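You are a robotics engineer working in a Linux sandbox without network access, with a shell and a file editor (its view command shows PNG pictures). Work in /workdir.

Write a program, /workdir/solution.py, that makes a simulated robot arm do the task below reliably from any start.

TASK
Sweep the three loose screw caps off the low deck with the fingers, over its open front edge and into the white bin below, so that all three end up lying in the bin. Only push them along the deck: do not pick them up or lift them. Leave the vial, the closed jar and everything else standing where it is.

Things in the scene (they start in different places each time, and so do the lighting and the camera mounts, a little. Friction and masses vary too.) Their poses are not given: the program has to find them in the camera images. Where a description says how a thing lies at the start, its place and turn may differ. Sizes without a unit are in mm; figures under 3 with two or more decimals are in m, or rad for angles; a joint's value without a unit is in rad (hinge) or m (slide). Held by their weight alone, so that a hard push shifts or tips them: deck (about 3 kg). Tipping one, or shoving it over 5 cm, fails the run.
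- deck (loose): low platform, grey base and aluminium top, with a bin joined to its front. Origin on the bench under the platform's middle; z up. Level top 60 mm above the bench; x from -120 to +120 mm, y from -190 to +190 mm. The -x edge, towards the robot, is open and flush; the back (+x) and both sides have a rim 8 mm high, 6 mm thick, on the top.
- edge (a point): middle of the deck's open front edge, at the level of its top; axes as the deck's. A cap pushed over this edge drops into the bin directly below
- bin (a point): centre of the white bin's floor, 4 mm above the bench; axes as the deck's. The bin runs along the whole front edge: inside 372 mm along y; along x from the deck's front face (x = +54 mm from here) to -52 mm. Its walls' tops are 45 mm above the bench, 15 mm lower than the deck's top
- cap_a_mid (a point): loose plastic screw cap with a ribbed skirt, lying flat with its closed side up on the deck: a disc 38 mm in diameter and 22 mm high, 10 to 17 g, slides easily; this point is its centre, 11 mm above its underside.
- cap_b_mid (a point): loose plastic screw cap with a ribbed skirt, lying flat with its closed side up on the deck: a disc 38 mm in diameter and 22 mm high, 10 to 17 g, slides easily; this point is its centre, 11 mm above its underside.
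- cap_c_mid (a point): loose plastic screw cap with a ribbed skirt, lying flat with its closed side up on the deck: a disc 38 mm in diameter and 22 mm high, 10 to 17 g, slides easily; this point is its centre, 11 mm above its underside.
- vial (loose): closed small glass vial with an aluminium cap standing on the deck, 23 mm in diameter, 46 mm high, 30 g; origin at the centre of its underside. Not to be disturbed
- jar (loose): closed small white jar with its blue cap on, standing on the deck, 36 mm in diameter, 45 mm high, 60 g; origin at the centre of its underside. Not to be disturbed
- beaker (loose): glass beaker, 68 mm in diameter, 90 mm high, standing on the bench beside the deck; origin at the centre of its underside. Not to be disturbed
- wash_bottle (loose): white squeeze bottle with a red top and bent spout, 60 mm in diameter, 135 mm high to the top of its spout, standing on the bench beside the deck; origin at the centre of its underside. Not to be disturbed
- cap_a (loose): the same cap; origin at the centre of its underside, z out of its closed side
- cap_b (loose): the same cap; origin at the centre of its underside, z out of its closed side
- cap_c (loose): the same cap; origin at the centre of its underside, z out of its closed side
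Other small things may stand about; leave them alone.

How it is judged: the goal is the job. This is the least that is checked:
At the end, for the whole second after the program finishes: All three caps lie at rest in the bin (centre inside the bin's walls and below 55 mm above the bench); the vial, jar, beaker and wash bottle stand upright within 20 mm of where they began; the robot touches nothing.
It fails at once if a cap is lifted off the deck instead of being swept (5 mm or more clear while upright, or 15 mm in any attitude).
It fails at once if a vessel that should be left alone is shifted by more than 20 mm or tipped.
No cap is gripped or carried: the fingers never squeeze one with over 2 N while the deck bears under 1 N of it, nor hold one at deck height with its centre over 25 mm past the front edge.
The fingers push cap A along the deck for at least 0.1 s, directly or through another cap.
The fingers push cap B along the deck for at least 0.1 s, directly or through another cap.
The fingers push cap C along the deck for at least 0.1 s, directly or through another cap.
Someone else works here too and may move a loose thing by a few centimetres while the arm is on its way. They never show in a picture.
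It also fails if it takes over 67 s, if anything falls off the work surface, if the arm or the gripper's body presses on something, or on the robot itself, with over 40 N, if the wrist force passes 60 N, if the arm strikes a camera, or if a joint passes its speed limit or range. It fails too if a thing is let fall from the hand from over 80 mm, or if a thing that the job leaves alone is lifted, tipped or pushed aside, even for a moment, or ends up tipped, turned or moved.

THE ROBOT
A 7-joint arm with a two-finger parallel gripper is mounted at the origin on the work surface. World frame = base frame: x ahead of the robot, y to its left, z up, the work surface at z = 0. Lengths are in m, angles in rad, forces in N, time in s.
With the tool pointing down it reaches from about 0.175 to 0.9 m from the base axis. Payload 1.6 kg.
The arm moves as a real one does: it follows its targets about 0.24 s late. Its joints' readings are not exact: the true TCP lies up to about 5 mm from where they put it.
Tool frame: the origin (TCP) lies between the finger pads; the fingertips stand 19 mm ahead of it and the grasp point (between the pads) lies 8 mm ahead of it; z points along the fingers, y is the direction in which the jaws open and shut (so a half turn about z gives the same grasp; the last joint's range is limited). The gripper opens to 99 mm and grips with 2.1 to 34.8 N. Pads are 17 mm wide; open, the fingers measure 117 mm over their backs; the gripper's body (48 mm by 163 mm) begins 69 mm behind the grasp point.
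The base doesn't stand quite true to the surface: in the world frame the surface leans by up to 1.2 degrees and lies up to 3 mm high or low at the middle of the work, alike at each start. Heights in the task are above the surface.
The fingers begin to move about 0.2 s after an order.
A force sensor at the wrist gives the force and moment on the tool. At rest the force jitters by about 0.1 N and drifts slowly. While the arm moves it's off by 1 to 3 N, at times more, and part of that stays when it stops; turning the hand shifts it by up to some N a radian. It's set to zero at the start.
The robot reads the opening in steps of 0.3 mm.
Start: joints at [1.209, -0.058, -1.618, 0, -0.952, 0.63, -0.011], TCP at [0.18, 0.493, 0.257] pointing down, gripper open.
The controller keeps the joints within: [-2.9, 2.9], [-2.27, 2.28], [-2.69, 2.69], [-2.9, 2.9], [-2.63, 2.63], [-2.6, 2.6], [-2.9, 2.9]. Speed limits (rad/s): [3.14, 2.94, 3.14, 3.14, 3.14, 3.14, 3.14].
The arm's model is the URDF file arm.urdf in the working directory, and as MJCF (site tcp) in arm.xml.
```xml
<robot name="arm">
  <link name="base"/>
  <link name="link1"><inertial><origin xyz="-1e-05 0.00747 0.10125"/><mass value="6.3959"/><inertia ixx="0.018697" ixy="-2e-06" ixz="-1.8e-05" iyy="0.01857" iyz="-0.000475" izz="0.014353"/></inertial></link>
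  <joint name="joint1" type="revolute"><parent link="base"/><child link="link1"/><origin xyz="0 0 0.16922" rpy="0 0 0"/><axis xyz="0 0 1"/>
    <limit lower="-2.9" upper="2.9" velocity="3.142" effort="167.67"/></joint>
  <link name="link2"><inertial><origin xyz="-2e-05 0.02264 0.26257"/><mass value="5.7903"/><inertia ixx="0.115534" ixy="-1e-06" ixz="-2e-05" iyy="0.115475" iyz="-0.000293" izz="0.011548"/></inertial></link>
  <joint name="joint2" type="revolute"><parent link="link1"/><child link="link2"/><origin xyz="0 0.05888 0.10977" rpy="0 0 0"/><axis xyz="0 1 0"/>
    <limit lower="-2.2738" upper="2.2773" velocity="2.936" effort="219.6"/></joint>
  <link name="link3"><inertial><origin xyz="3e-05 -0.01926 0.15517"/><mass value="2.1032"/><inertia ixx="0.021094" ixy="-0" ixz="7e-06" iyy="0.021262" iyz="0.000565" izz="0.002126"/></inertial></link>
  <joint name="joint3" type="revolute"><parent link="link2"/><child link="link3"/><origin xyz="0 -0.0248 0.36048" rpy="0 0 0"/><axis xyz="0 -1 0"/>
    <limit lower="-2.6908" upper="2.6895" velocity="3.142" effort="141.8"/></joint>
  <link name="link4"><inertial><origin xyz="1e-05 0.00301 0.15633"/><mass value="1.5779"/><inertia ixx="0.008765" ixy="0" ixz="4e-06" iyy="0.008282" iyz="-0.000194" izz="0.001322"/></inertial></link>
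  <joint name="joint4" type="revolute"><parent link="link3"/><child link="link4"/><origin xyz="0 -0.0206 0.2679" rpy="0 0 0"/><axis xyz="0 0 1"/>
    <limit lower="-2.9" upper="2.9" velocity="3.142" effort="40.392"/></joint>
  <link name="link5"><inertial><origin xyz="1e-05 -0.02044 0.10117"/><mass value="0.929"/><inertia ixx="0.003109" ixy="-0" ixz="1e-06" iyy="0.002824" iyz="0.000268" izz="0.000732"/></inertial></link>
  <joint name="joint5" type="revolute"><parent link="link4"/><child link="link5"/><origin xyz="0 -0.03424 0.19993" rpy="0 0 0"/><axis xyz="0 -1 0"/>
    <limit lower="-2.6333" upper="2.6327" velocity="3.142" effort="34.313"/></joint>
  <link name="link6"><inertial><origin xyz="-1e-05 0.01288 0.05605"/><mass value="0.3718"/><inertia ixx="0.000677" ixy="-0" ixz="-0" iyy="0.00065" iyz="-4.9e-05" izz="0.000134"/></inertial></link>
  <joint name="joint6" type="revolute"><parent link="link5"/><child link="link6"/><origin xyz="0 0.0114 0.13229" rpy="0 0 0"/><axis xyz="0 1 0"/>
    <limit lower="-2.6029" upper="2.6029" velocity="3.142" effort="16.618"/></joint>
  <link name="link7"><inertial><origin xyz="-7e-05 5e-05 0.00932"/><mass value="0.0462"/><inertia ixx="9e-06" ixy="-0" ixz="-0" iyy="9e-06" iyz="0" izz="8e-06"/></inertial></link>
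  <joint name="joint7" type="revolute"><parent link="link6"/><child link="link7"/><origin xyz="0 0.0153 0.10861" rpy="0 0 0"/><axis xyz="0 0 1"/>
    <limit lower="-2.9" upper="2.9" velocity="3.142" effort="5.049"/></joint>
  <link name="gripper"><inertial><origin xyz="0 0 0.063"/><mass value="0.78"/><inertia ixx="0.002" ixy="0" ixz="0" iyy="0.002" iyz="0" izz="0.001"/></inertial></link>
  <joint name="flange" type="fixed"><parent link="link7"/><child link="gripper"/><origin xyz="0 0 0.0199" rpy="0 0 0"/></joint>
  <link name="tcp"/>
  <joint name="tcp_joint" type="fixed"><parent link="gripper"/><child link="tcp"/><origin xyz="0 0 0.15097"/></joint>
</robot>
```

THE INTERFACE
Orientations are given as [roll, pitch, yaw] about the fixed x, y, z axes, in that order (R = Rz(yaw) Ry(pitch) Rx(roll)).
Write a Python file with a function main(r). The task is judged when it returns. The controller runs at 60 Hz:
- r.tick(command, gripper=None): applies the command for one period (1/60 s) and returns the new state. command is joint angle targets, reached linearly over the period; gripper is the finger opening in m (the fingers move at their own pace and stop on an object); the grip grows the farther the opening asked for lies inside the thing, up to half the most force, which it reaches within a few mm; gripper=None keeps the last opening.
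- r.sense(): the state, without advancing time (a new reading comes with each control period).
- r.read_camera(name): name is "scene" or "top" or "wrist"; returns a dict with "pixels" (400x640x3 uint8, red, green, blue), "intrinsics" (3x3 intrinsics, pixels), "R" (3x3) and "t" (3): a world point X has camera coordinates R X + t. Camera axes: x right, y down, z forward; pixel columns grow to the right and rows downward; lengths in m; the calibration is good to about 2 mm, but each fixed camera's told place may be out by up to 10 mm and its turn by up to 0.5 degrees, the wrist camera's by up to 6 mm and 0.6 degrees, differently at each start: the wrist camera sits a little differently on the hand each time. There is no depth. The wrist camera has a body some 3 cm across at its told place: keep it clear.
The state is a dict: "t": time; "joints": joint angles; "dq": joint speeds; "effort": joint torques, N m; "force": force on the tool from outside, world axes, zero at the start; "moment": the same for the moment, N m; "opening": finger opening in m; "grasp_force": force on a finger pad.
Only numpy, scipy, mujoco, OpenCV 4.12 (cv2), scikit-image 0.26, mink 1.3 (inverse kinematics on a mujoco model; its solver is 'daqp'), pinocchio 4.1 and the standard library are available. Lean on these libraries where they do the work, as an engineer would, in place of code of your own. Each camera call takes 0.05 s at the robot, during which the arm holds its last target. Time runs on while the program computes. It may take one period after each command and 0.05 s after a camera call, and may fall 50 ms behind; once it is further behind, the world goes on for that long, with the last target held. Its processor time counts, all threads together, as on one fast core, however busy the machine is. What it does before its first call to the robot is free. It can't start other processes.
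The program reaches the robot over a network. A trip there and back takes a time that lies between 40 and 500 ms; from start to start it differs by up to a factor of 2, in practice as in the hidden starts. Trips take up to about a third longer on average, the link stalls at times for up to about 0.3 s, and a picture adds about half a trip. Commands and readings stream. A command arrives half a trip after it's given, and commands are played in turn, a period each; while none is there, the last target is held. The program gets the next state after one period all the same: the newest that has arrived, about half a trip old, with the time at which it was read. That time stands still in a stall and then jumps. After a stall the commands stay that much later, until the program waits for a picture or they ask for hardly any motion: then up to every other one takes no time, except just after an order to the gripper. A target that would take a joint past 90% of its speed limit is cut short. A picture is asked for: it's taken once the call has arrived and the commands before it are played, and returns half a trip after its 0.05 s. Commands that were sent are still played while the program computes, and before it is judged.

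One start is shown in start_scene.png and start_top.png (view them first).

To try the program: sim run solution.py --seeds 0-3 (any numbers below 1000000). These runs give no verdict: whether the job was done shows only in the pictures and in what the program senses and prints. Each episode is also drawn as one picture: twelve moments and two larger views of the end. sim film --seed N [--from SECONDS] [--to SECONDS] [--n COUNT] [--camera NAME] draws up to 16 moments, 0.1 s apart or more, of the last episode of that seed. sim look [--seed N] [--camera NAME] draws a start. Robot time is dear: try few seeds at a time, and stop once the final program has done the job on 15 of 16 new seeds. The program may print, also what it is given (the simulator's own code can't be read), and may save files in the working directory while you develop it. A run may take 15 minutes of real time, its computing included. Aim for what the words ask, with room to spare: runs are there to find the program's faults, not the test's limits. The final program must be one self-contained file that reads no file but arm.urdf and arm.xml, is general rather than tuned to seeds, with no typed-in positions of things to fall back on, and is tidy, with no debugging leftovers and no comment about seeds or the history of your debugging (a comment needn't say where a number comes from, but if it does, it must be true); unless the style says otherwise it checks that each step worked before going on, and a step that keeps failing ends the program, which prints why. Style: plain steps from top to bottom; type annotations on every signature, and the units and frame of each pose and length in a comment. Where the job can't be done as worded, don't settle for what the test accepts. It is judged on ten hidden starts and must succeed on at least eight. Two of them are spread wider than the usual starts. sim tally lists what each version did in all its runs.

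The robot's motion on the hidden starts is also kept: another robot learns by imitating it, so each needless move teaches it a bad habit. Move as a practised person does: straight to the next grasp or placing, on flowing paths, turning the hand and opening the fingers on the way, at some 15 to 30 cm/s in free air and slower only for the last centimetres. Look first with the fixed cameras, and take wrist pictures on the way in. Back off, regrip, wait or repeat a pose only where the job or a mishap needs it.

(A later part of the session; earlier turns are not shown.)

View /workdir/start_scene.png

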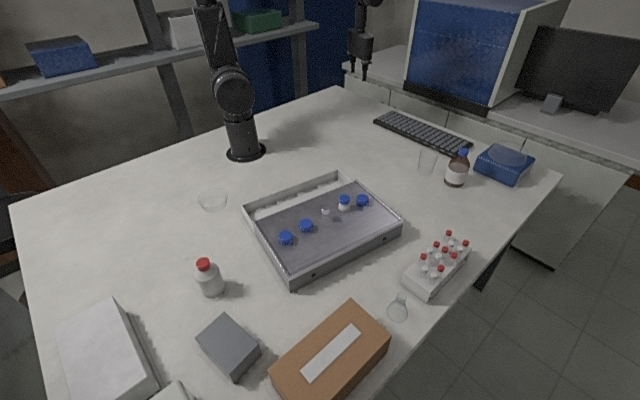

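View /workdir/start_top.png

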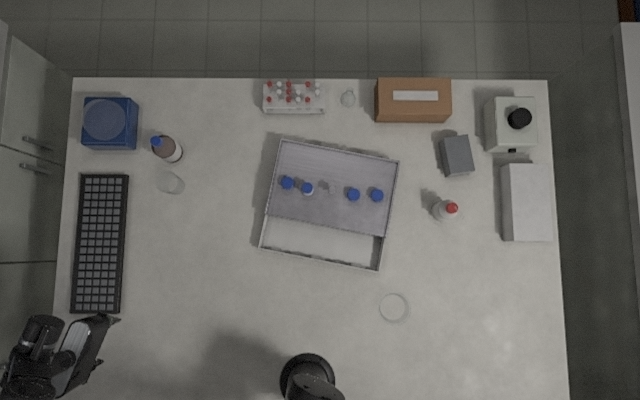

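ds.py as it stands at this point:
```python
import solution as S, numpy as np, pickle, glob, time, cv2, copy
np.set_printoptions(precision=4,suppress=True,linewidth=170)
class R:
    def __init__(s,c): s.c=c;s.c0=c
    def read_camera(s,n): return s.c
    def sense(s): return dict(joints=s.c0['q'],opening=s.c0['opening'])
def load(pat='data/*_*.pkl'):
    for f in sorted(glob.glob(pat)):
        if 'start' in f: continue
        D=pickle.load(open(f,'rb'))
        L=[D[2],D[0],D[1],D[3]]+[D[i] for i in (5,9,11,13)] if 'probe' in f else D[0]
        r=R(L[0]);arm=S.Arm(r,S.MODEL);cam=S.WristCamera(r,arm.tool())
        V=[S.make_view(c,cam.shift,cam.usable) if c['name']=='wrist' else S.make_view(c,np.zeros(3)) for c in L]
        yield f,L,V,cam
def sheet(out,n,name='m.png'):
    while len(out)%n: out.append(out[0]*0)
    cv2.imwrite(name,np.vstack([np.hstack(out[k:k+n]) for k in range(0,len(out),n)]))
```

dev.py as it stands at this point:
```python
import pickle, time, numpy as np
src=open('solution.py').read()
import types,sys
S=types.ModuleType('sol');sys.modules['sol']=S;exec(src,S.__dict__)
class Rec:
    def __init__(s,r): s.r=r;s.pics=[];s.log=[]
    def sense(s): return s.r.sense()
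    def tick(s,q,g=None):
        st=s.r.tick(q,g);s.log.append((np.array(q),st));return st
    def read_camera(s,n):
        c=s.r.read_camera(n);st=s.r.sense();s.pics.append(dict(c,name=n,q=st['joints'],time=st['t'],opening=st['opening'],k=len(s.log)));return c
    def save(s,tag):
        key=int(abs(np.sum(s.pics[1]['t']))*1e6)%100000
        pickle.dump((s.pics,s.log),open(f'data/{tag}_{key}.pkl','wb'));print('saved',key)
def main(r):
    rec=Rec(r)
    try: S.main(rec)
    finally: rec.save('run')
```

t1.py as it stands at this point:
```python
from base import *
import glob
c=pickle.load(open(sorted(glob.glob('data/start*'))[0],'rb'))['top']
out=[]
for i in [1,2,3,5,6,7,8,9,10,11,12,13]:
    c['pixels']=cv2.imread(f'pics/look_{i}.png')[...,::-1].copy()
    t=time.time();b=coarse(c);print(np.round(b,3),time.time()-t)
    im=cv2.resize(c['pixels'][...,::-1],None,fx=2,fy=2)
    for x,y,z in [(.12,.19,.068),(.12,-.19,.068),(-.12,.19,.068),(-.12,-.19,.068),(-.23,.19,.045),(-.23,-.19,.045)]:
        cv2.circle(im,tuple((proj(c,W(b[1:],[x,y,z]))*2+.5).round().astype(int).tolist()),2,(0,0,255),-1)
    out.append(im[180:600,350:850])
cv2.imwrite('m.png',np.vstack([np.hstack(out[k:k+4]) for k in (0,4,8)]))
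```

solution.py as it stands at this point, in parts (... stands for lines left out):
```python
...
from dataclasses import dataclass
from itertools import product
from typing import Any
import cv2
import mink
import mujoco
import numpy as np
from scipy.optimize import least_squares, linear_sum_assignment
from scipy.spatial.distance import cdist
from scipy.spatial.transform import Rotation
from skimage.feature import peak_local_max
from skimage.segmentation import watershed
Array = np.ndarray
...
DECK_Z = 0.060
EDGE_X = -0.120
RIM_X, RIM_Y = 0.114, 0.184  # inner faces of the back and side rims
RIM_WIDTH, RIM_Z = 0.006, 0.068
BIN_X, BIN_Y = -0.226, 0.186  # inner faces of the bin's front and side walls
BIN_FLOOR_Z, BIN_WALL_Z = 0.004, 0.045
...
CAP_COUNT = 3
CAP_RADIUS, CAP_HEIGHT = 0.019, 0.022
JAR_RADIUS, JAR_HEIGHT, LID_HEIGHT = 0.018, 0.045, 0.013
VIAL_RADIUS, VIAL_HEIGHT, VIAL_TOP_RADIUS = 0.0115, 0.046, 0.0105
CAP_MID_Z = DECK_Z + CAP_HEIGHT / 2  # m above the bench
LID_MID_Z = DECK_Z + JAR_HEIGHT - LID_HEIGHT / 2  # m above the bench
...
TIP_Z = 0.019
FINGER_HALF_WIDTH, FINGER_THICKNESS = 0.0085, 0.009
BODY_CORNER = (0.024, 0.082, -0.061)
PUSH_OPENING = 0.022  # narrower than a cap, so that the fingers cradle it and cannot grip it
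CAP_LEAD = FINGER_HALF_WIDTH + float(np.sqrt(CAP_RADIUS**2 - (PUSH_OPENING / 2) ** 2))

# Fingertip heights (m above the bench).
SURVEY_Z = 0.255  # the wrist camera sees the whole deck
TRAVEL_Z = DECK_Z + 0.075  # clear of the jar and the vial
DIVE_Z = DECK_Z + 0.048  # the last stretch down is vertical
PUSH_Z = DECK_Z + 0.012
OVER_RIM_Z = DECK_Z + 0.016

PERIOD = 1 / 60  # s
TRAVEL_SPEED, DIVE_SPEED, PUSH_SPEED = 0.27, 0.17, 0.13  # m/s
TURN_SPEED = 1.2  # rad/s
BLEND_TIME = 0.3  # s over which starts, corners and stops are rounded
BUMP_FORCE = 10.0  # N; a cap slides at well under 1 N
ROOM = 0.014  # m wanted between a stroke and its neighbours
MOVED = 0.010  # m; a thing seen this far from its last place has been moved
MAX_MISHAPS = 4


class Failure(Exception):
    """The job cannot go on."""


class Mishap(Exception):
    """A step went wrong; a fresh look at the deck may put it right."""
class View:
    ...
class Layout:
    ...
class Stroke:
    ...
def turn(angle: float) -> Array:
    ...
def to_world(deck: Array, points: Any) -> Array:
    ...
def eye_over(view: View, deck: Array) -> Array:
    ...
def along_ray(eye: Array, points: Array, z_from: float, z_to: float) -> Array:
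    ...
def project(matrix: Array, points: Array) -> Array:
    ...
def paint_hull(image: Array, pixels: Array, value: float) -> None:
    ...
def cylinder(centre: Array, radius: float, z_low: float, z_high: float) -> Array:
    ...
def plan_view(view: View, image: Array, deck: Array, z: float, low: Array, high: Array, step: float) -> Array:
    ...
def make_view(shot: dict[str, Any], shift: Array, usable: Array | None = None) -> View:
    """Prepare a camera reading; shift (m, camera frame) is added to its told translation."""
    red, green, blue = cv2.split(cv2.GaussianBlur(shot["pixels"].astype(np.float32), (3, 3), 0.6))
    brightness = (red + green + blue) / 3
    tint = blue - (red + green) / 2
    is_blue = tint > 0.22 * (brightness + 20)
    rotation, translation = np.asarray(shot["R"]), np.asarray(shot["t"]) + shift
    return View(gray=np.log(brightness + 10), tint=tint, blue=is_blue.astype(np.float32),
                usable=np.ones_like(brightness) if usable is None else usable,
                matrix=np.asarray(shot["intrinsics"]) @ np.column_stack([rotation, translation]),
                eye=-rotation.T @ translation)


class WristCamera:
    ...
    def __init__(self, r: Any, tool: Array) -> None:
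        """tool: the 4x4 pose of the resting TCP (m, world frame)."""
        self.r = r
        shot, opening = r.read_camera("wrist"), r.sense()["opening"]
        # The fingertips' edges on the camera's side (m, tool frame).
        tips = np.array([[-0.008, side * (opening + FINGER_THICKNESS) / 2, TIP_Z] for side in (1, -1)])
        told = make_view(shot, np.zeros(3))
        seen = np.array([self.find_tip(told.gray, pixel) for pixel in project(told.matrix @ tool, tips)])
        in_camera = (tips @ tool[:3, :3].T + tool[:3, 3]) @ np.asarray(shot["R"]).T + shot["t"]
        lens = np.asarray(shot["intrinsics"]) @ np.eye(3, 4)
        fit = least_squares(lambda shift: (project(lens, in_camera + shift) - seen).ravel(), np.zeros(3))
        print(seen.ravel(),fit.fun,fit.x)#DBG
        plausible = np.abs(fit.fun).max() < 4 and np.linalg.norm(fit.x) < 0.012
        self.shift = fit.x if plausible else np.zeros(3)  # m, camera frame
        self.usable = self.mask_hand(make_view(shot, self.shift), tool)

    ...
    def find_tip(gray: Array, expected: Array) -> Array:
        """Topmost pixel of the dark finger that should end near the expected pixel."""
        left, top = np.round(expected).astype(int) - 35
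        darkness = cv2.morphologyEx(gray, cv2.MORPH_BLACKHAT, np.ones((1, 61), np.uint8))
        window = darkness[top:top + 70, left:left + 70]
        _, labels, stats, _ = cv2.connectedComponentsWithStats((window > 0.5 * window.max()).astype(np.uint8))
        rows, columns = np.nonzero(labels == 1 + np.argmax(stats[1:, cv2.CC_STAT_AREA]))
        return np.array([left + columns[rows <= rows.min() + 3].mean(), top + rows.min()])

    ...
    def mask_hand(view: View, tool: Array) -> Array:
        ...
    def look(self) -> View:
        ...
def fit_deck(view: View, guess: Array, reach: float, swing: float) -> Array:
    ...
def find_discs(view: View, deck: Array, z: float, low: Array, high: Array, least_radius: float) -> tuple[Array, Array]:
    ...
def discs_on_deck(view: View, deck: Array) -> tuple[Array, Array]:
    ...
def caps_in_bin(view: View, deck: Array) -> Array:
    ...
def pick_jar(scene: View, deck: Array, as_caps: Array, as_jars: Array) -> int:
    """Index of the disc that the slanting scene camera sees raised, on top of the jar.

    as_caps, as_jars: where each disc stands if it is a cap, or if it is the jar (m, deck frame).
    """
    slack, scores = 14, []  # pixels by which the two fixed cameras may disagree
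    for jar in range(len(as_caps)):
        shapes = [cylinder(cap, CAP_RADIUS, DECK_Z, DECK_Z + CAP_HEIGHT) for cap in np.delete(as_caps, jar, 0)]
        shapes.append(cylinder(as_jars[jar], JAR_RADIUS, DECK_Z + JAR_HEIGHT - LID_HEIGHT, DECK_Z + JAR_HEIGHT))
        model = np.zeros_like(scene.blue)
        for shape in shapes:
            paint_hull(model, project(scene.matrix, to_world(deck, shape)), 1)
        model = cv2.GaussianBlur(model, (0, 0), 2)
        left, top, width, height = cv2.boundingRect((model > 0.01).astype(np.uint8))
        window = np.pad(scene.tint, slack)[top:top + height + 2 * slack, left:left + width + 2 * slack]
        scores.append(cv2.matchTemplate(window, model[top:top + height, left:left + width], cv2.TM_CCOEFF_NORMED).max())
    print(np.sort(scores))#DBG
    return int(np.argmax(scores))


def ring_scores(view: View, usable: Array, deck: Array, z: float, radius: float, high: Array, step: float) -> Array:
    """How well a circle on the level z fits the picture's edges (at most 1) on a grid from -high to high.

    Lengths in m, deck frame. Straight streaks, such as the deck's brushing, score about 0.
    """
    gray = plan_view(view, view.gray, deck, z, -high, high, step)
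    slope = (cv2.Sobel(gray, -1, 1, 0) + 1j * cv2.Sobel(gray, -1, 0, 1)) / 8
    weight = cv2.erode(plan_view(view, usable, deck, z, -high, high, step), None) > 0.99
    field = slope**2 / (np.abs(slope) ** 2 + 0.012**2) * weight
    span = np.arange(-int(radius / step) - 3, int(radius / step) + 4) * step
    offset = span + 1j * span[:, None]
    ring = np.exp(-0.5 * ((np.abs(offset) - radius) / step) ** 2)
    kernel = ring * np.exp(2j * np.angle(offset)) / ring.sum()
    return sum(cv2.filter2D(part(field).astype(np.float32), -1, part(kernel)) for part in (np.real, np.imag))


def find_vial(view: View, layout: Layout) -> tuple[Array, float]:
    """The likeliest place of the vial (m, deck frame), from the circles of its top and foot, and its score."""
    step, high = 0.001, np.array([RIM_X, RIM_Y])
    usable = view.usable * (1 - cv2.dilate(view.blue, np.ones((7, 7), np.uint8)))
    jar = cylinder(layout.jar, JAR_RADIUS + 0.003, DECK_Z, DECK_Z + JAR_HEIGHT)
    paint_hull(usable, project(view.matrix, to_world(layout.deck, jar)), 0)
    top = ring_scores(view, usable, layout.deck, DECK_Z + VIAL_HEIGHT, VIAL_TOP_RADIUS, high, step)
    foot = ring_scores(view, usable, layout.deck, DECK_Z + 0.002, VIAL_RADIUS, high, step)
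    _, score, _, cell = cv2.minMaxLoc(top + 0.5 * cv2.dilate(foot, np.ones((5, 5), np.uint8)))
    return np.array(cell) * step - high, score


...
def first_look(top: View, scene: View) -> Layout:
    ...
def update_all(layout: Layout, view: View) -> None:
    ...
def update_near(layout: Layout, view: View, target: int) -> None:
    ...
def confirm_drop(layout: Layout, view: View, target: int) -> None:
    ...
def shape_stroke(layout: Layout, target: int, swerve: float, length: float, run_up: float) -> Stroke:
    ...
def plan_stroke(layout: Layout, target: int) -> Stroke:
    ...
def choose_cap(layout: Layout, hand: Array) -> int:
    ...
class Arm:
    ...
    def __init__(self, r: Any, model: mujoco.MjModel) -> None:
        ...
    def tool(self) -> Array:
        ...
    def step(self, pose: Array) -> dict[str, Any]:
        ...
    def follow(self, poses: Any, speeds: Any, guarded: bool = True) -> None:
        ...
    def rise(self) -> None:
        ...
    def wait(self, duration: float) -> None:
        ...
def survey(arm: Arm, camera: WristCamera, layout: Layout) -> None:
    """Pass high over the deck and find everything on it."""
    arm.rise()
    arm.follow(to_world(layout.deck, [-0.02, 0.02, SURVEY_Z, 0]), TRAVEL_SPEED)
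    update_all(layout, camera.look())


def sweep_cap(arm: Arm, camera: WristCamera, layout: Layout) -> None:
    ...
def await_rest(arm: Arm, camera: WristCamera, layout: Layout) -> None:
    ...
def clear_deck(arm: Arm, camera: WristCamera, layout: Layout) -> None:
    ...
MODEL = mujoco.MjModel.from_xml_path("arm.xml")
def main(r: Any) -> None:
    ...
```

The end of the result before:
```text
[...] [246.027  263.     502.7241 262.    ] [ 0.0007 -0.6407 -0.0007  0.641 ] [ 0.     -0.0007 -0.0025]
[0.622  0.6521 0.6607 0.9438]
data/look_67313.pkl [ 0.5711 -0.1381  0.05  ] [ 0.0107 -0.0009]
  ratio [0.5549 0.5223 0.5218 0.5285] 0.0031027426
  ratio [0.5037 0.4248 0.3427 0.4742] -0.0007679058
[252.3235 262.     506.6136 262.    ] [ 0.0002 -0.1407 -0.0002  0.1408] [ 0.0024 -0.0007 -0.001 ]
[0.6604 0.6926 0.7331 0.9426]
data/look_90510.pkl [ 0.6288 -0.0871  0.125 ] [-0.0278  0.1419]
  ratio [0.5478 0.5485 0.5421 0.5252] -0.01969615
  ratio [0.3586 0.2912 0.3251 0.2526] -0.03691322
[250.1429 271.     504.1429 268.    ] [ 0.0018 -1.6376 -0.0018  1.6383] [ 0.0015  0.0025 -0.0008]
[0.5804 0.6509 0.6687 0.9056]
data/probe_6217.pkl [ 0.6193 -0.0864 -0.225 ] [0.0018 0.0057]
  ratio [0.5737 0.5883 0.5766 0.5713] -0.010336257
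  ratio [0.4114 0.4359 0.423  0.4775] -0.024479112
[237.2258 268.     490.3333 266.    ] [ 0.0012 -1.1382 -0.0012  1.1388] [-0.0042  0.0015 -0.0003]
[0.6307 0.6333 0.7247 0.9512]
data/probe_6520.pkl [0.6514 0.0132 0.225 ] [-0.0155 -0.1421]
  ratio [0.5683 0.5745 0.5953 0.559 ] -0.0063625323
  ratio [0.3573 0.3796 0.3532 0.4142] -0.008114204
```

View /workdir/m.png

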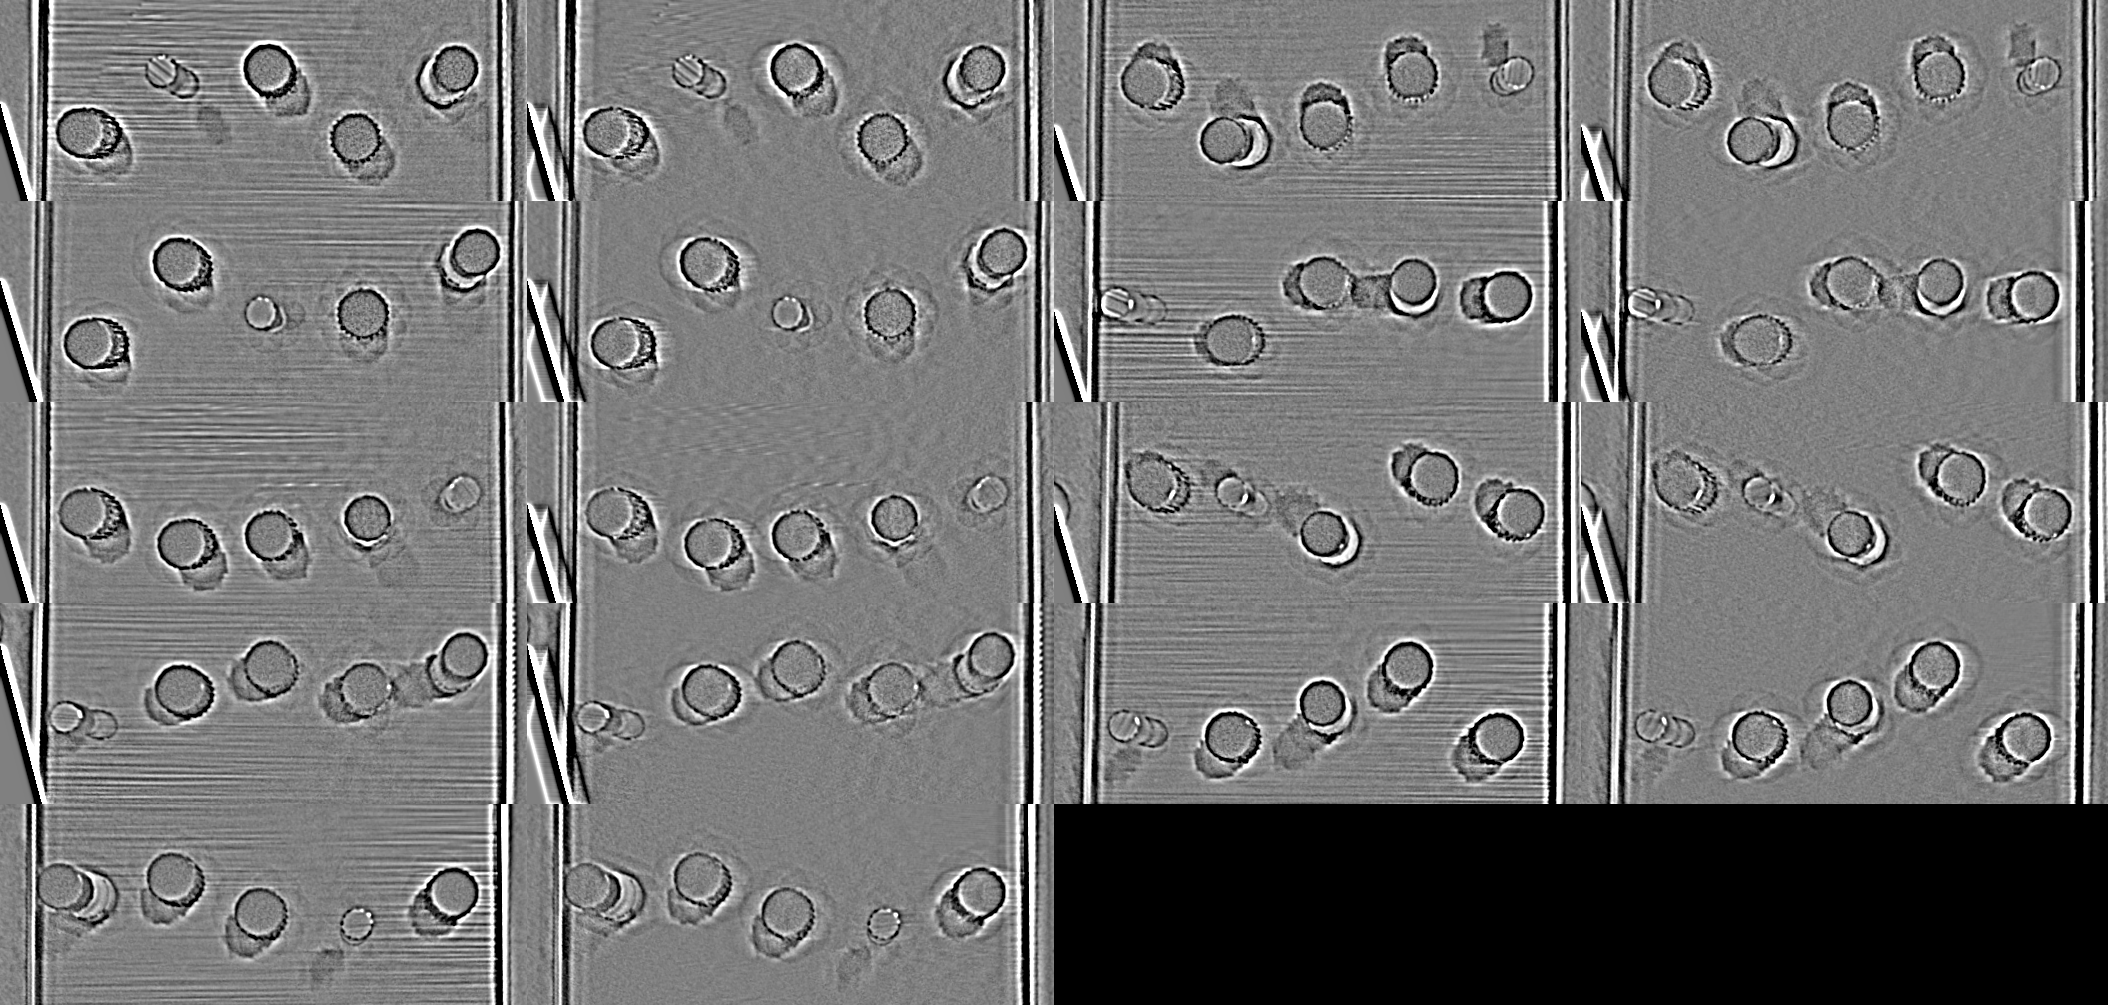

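```bash
cd /workdir; cat > ed.py <<'E'
s=open('solution.py').read()
def rep(a,b):
    global s
    assert s.count(a)==1,a
    s=s.replace(a,b)
def save(): open('solution.py','w').write(s)
E
python - <<'E'
exec(open('ed.py').read())
rep("tint > 0.22 *","tint > 0.15 *")
rep("    print(np.sort(scores))#DBG\n","")
rep("        print(seen.ravel(),fit.fun,fit.x)#DBG\n","")
rep("(window > 0.5 * window.max())","(window > min(0.5 * window.max(), 0.28))")
rep('''    slope = (cv2.Sobel(gray, -1, 1, 0)''','''    gray -= cv2.GaussianBlur(gray, (0, 0), 1.2)
    gray -= cv2.blur(gray.clip(-0.03, 0.03), (1, 31))
    slope = (cv2.Sobel(gray, -1, 1, 0)''')
rep("0.012**2","EPS**2")
rep("MAX_MISHAPS = 4","MAX_MISHAPS = 4\nEPS=0.006\nFW=.5")
rep("Straight streaks, such as the deck's brushing, score about 0.","Soft shadows and the deck's brushing, which runs along y, are filtered out.")
rep("    _, score, _, cell = cv2.minMaxLoc(top + 0.5 *","    global DBG;DBG=top + FW * cv2.dilate(foot, np.ones((5, 5), np.uint8))\n    _, score, _, cell = cv2.minMaxLoc(top + FW *")
save()
E
cat > t6.py <<'E'
from ds import *
for i in [4]+list(range(14,29)):
    p=cv2.imread(f'pics/look_{i}.png')[...,::-1].copy();v=S.make_view(dict(pixels=p,R=np.eye(3),t=np.zeros(3),intrinsics=np.eye(3)),np.zeros(3))
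    print(S.WristCamera.find_tip(v.gray,np.array([246.6,263])),S.WristCamera.find_tip(v.gray,np.array([499.5,263])))
D=[]
for f,L,V,cam in load():
    lay=S.first_look(V[1],V[2]);S.update_all(lay,V[3]);D.append((f,V,lay));print(f,cam.shift,lay.vial)
for S.VIAL_TOP_RADIUS,S.EPS,S.FW in [(.0105,.006,.5),(.0105,.003,.5),(.0105,.01,.5),(.0098,.006,.5),(.011,.006,.5),(.0105,.006,.8),(.0105,.006,.2)]:
    print(S.VIAL_TOP_RADIUS,S.EPS,S.FW,end=': ')
    for f,V,lay in D:
        for v in V[3:]:
            p,sc=S.find_vial(v,lay);M=S.DBG.copy();c=((lay.vial+[S.RIM_X,S.RIM_Y])*1000).astype(int)
            a=M[c[1]-5:c[1]+6,c[0]-5:c[0]+6].max();cv2.circle(M,c.tolist(),12,0,-1);print(f'{a:.2f}/{M.max():.2f}',end=' ')
        print('|',end='')
    print()
E
python t6.py
```

```text
[251. 269.] [503.5833 268.    ]
[237.4848 266.    ] [490.2162 265.    ]
[250.1111 268.    ] [499.7 269. ]
[246.2368 262.    ] [502.1667 261.    ]
[249.027 254.   ] [495.1667 252.    ]
[251.413 249.   ] [501.5385 249.    ]
[249.4 265. ] [507.7872 264.    ]
[243.0222 263.    ] [497.7073 261.    ]
[242.3077 264.    ] [496.1471 265.    ]
[252.1714 261.    ] [507.1667 261.    ]
[239.8684 265.    ] [485.9574 264.    ]
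[252.8684 268.    ] [500.1556 269.    ]
[244.0909 260.    ] [502.6 259. ]
[253.2571 262.    ] [509.8718 263.    ]
[250.0909 267.    ] [502.825 266.   ]
[232.2778 262.    ] [490.1818 262.    ]
data/look_32179.pkl [-0.0019  0.0004 -0.0007] [-0.018 -0.072]
data/look_34188.pkl [-0.0015 -0.0007 -0.0011] [-0.015  0.137]
data/look_44872.pkl [ 0.0017 -0.0001 -0.0036] [ 0.007 -0.008]
data/look_57687.pkl [0.0009 0.0026 0.002 ] [ 0.001 -0.141]
data/look_65235.pkl [-0.     -0.0039  0.0043] [-0.007  0.144]
data/look_67313.pkl [ 0.     -0.0011 -0.0021] [-0.007 -0.061]
data/look_90510.pkl [ 0.0024 -0.0012 -0.0015] [ 0.01  -0.138]
data/probe_6217.pkl [0.0017 0.0022 0.0001] [ 0.015 -0.135]
data/probe_6520.pkl [-0.0041  0.0009 -0.    ] [0.017 0.068]
0.0105 0.006 0.5: 0.46/0.37 |0.55/0.28 |0.59/0.38 |0.56/0.35 |0.45/0.36 |0.42/0.27 |0.62/0.35 |0.56/0.35 0.07/0.24 0.00/0.22 0.01/0.31 0.70/0.34 |0.54/0.34 0.47/0.33 0.16/0.33 0.26/0.58 0.18/0.40 |
0.0105 0.003 0.5: 0.51/0.40 |0.63/0.34 |0.64/0.44 |0.59/0.37 |0.54/0.39 |0.47/0.33 |0.68/0.42 |0.62/0.43 0.07/0.29 0.00/0.27 0.02/0.34 0.74/0.36 |0.61/0.37 0.53/0.39 0.16/0.33 0.28/0.64 0.20/0.43 |
0.0105 0.01 0.5: 0.39/0.34 |0.46/0.23 |0.52/0.32 |0.50/0.31 |0.35/0.31 |0.36/0.24 |0.53/0.29 |0.47/0.27 0.07/0.21 0.00/0.19 0.01/0.28 0.65/0.33 |0.45/0.31 0.39/0.25 0.15/0.32 0.23/0.50 0.16/0.36 |
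0.0098 0.006 0.5: 0.49/0.37 |0.54/0.30 |0.60/0.37 |0.58/0.35 |0.44/0.37 |0.42/0.28 |0.63/0.34 |0.54/0.35 0.07/0.28 0.00/0.22 0.01/0.31 0.72/0.34 |0.51/0.34 0.43/0.37 0.16/0.33 0.26/0.60 0.18/0.37 |
0.011 0.006 0.5: 0.43/0.37 |0.58/0.28 |0.61/0.37 |0.56/0.34 |0.49/0.35 |0.45/0.28 |0.61/0.36 |0.59/0.34 0.07/0.23 0.00/0.21 0.01/0.30 0.70/0.33 |0.54/0.33 0.46/0.30 0.16/0.32 0.26/0.55 0.19/0.41 |
0.0105 0.006 0.8: 0.55/0.38 |0.63/0.34 |0.67/0.38 |0.61/0.40 |0.54/0.36 |0.46/0.33 |0.71/0.45 |0.64/0.38 0.11/0.27 0.00/0.25 0.02/0.32 0.80/0.39 |0.64/0.37 0.55/0.34 0.21/0.39 0.42/0.60 0.29/0.42 |
0.0105 0.006 0.2: 0.37/0.37 |0.48/0.28 |0.53/0.37 |0.50/0.34 |0.38/0.36 |0.37/0.25 |0.53/0.34 |0.47/0.33 0.03/0.23 0.00/0.20 0.00/0.30 0.60/0.35 |0.44/0.30 0.38/0.32 0.12/0.26 0.10/0.55 0.13/0.38 |
```

```bash
cd /workdir; cat > t7.py <<'E'
from ds import *
out=[]
for f,L,V,cam in load():
    lay=S.first_look(V[1],V[2]);S.update_all(lay,V[3])
    for k in range(3,len(V)):
        if k>3 and '6520' not in f: continue
        v=V[k];p,sc=S.find_vial(v,lay);M=S.DBG.copy();H=np.array([S.RIM_X,S.RIM_Y])
        im=S.plan_view(v,L[k]['pixels'][...,::-1].copy(),lay.deck,.106,-H,H,.001)
        for j in range(3):
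            _,a,_,c=cv2.minMaxLoc(M);cv2.circle(M,c,12,0,-1);cv2.circle(im,c,13,(0,0,255));cv2.putText(im,f'{a:.2f}',(c[0]+12,c[1]),0,.4,(0,255,255))
        out.append(cv2.resize(im,None,fx=1.25,fy=1.25))
sheet(out,7)
E
sed -i 's/^FW=.5/FW=.8/; s/^EPS=0.006/EPS=0.005/' solution.py; python t7.py
```

View /workdir/m.png

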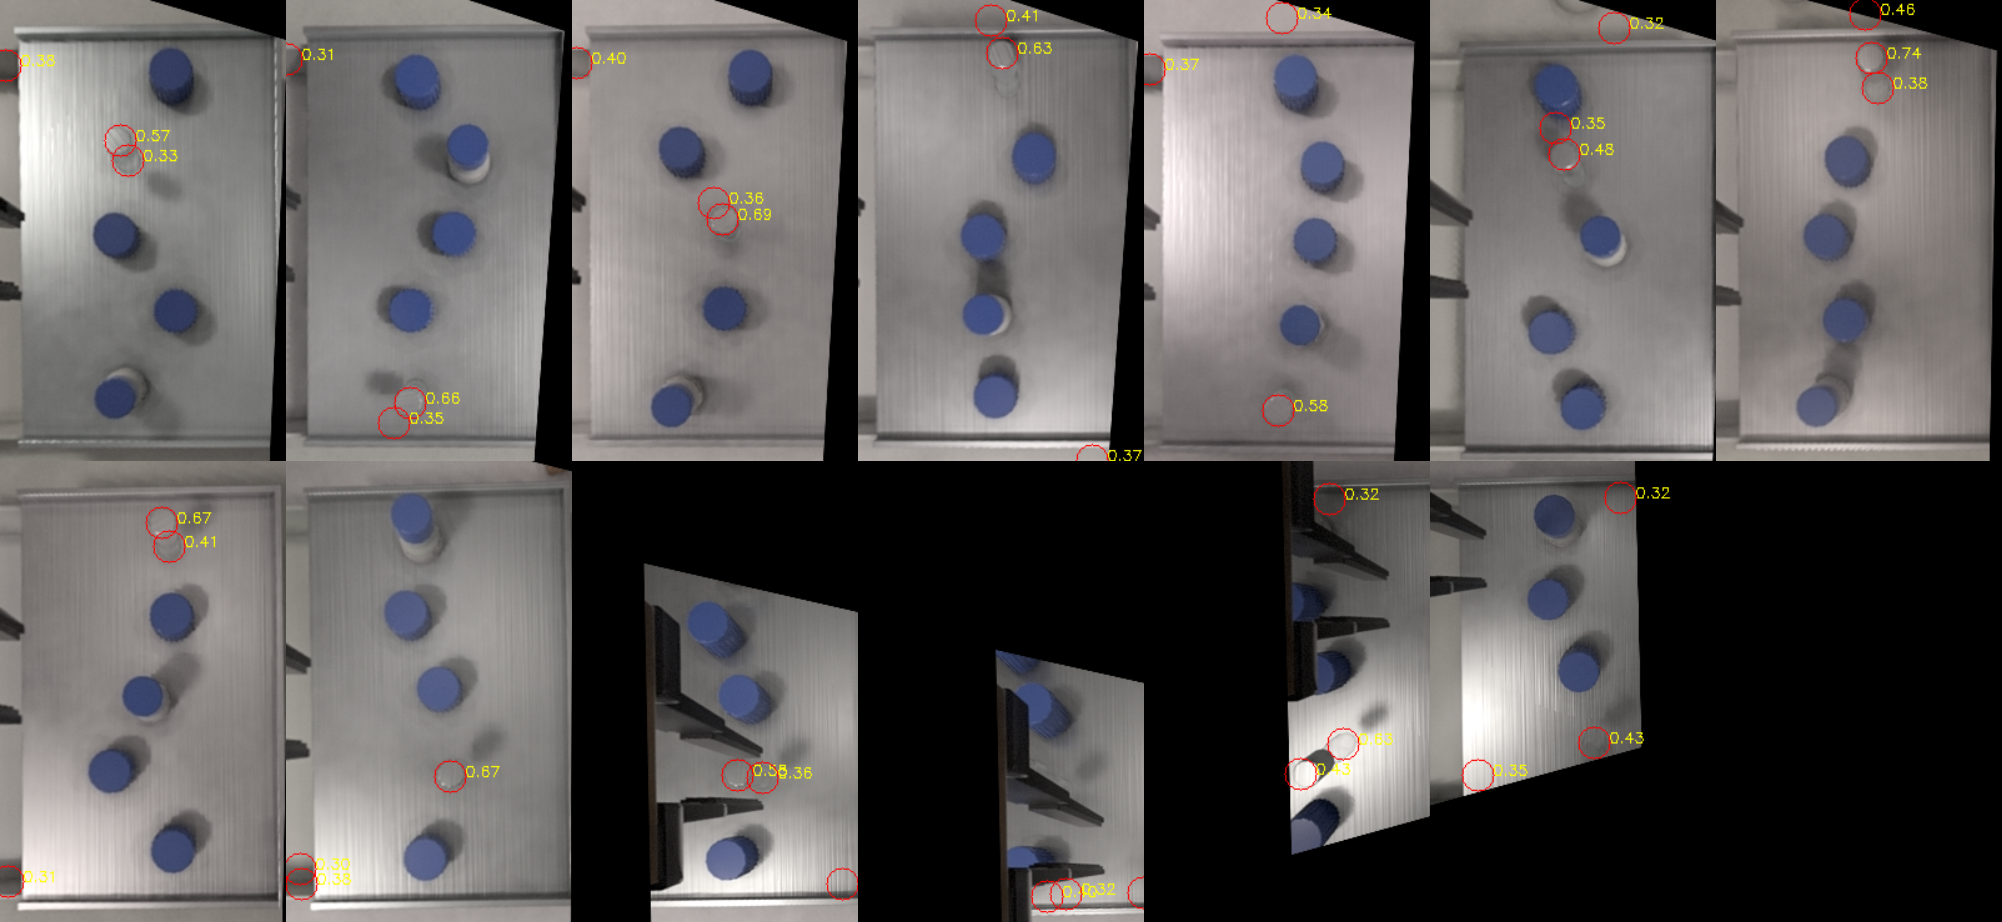

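```bash
cd /workdir; python - <<'E'
exec(open('ed.py').read())
rep('''    global DBG;DBG=top + FW * cv2.dilate(foot, np.ones((5, 5), np.uint8))
    _, score, _, cell = cv2.minMaxLoc(top + FW * cv2.dilate(foot, np.ones((5, 5), np.uint8)))
    return np.array(cell) * step - high, score''','''    both = np.sqrt(top.clip(0) * cv2.dilate(foot, np.ones((5, 5), np.uint8)).clip(0))
    border = int(VIAL_RADIUS / step)
    global DBG;DBG=np.pad(both[border:-border, border:-border],border)
    _, score, _, cell = cv2.minMaxLoc(both[border:-border, border:-border])
    return (np.array(cell) + border) * step - high, score''')
rep("EPS**2","0.005**2");rep("\nEPS=0.005\nFW=.8","")
rep("[-0.02, 0.02, SURVEY_Z, 0]","[-0.005, 0, SURVEY_Z, 0]")
rep("SURVEY_Z = 0.255","SURVEY_Z = 0.26")
save()
E
cat > t6.py <<'E'
from ds import *
import sys
for f,L,V,cam in load(*sys.argv[1:]):
    lay=S.first_look(V[1],V[2]);S.update_all(lay,V[3]);print(f,lay.vial,end=' ')
    for v in V[3:]:
        p,sc=S.find_vial(v,lay);M=S.DBG.copy();c=((lay.vial+[S.RIM_X,S.RIM_Y])*1000).astype(int)
        a=M[c[1]-7:c[1]+8,c[0]-7:c[0]+8].max();cv2.circle(M,c.tolist(),12,0,-1);print(f'{a:.2f}/{M.max():.2f}',end=' ')
    print()
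E
python t6.py; sim run dev.py --seeds 0-1
```

```text
data/look_32179.pkl [-0.018 -0.072] 0.32/0.15 
data/look_34188.pkl [-0.016  0.139] 0.36/0.17 
data/look_44872.pkl [ 0.006 -0.009] 0.35/0.11 
data/look_57687.pkl [ 0.001 -0.142] 0.32/0.19 
data/look_65235.pkl [-0.007  0.144] 0.32/0.18 
data/look_67313.pkl [-0.007 -0.061] 0.24/0.17 
data/look_90510.pkl [ 0.01  -0.138] 0.39/0.19 
data/probe_6217.pkl [ 0.015 -0.135] 0.36/0.18 0.00/0.14 0.00/0.14 0.00/0.14 0.43/0.17 
data/probe_6520.pkl [0.017 0.068] 0.37/0.19 0.32/0.17 0.11/0.22 0.11/0.23 0.12/0.17 
seed 0: ran (17.13 s, 0.11 s of it while the program computed)
  peaks (forces smoothed over 0.04 s; joint_speed as a share of its limit): {'wrist_N': 0.92, 'joint_speed': 0.23}
  printed:
    Done: all three caps lie at rest in the bin.
    saved 43334
seed 1: ran (16.23 s, 0.11 s of it while the program computed)
  peaks (forces smoothed over 0.04 s; joint_speed as a share of its limit): {'wrist_N': 0.92, 'joint_speed': 0.18}
  printed:
    Done: all three caps lie at rest in the bin.
    saved 74712
seed 0 drawn, picture: /workdir/pics/film_14_0.png
seed 1 drawn, picture: /workdir/pics/film_14_1.png
2 run
```

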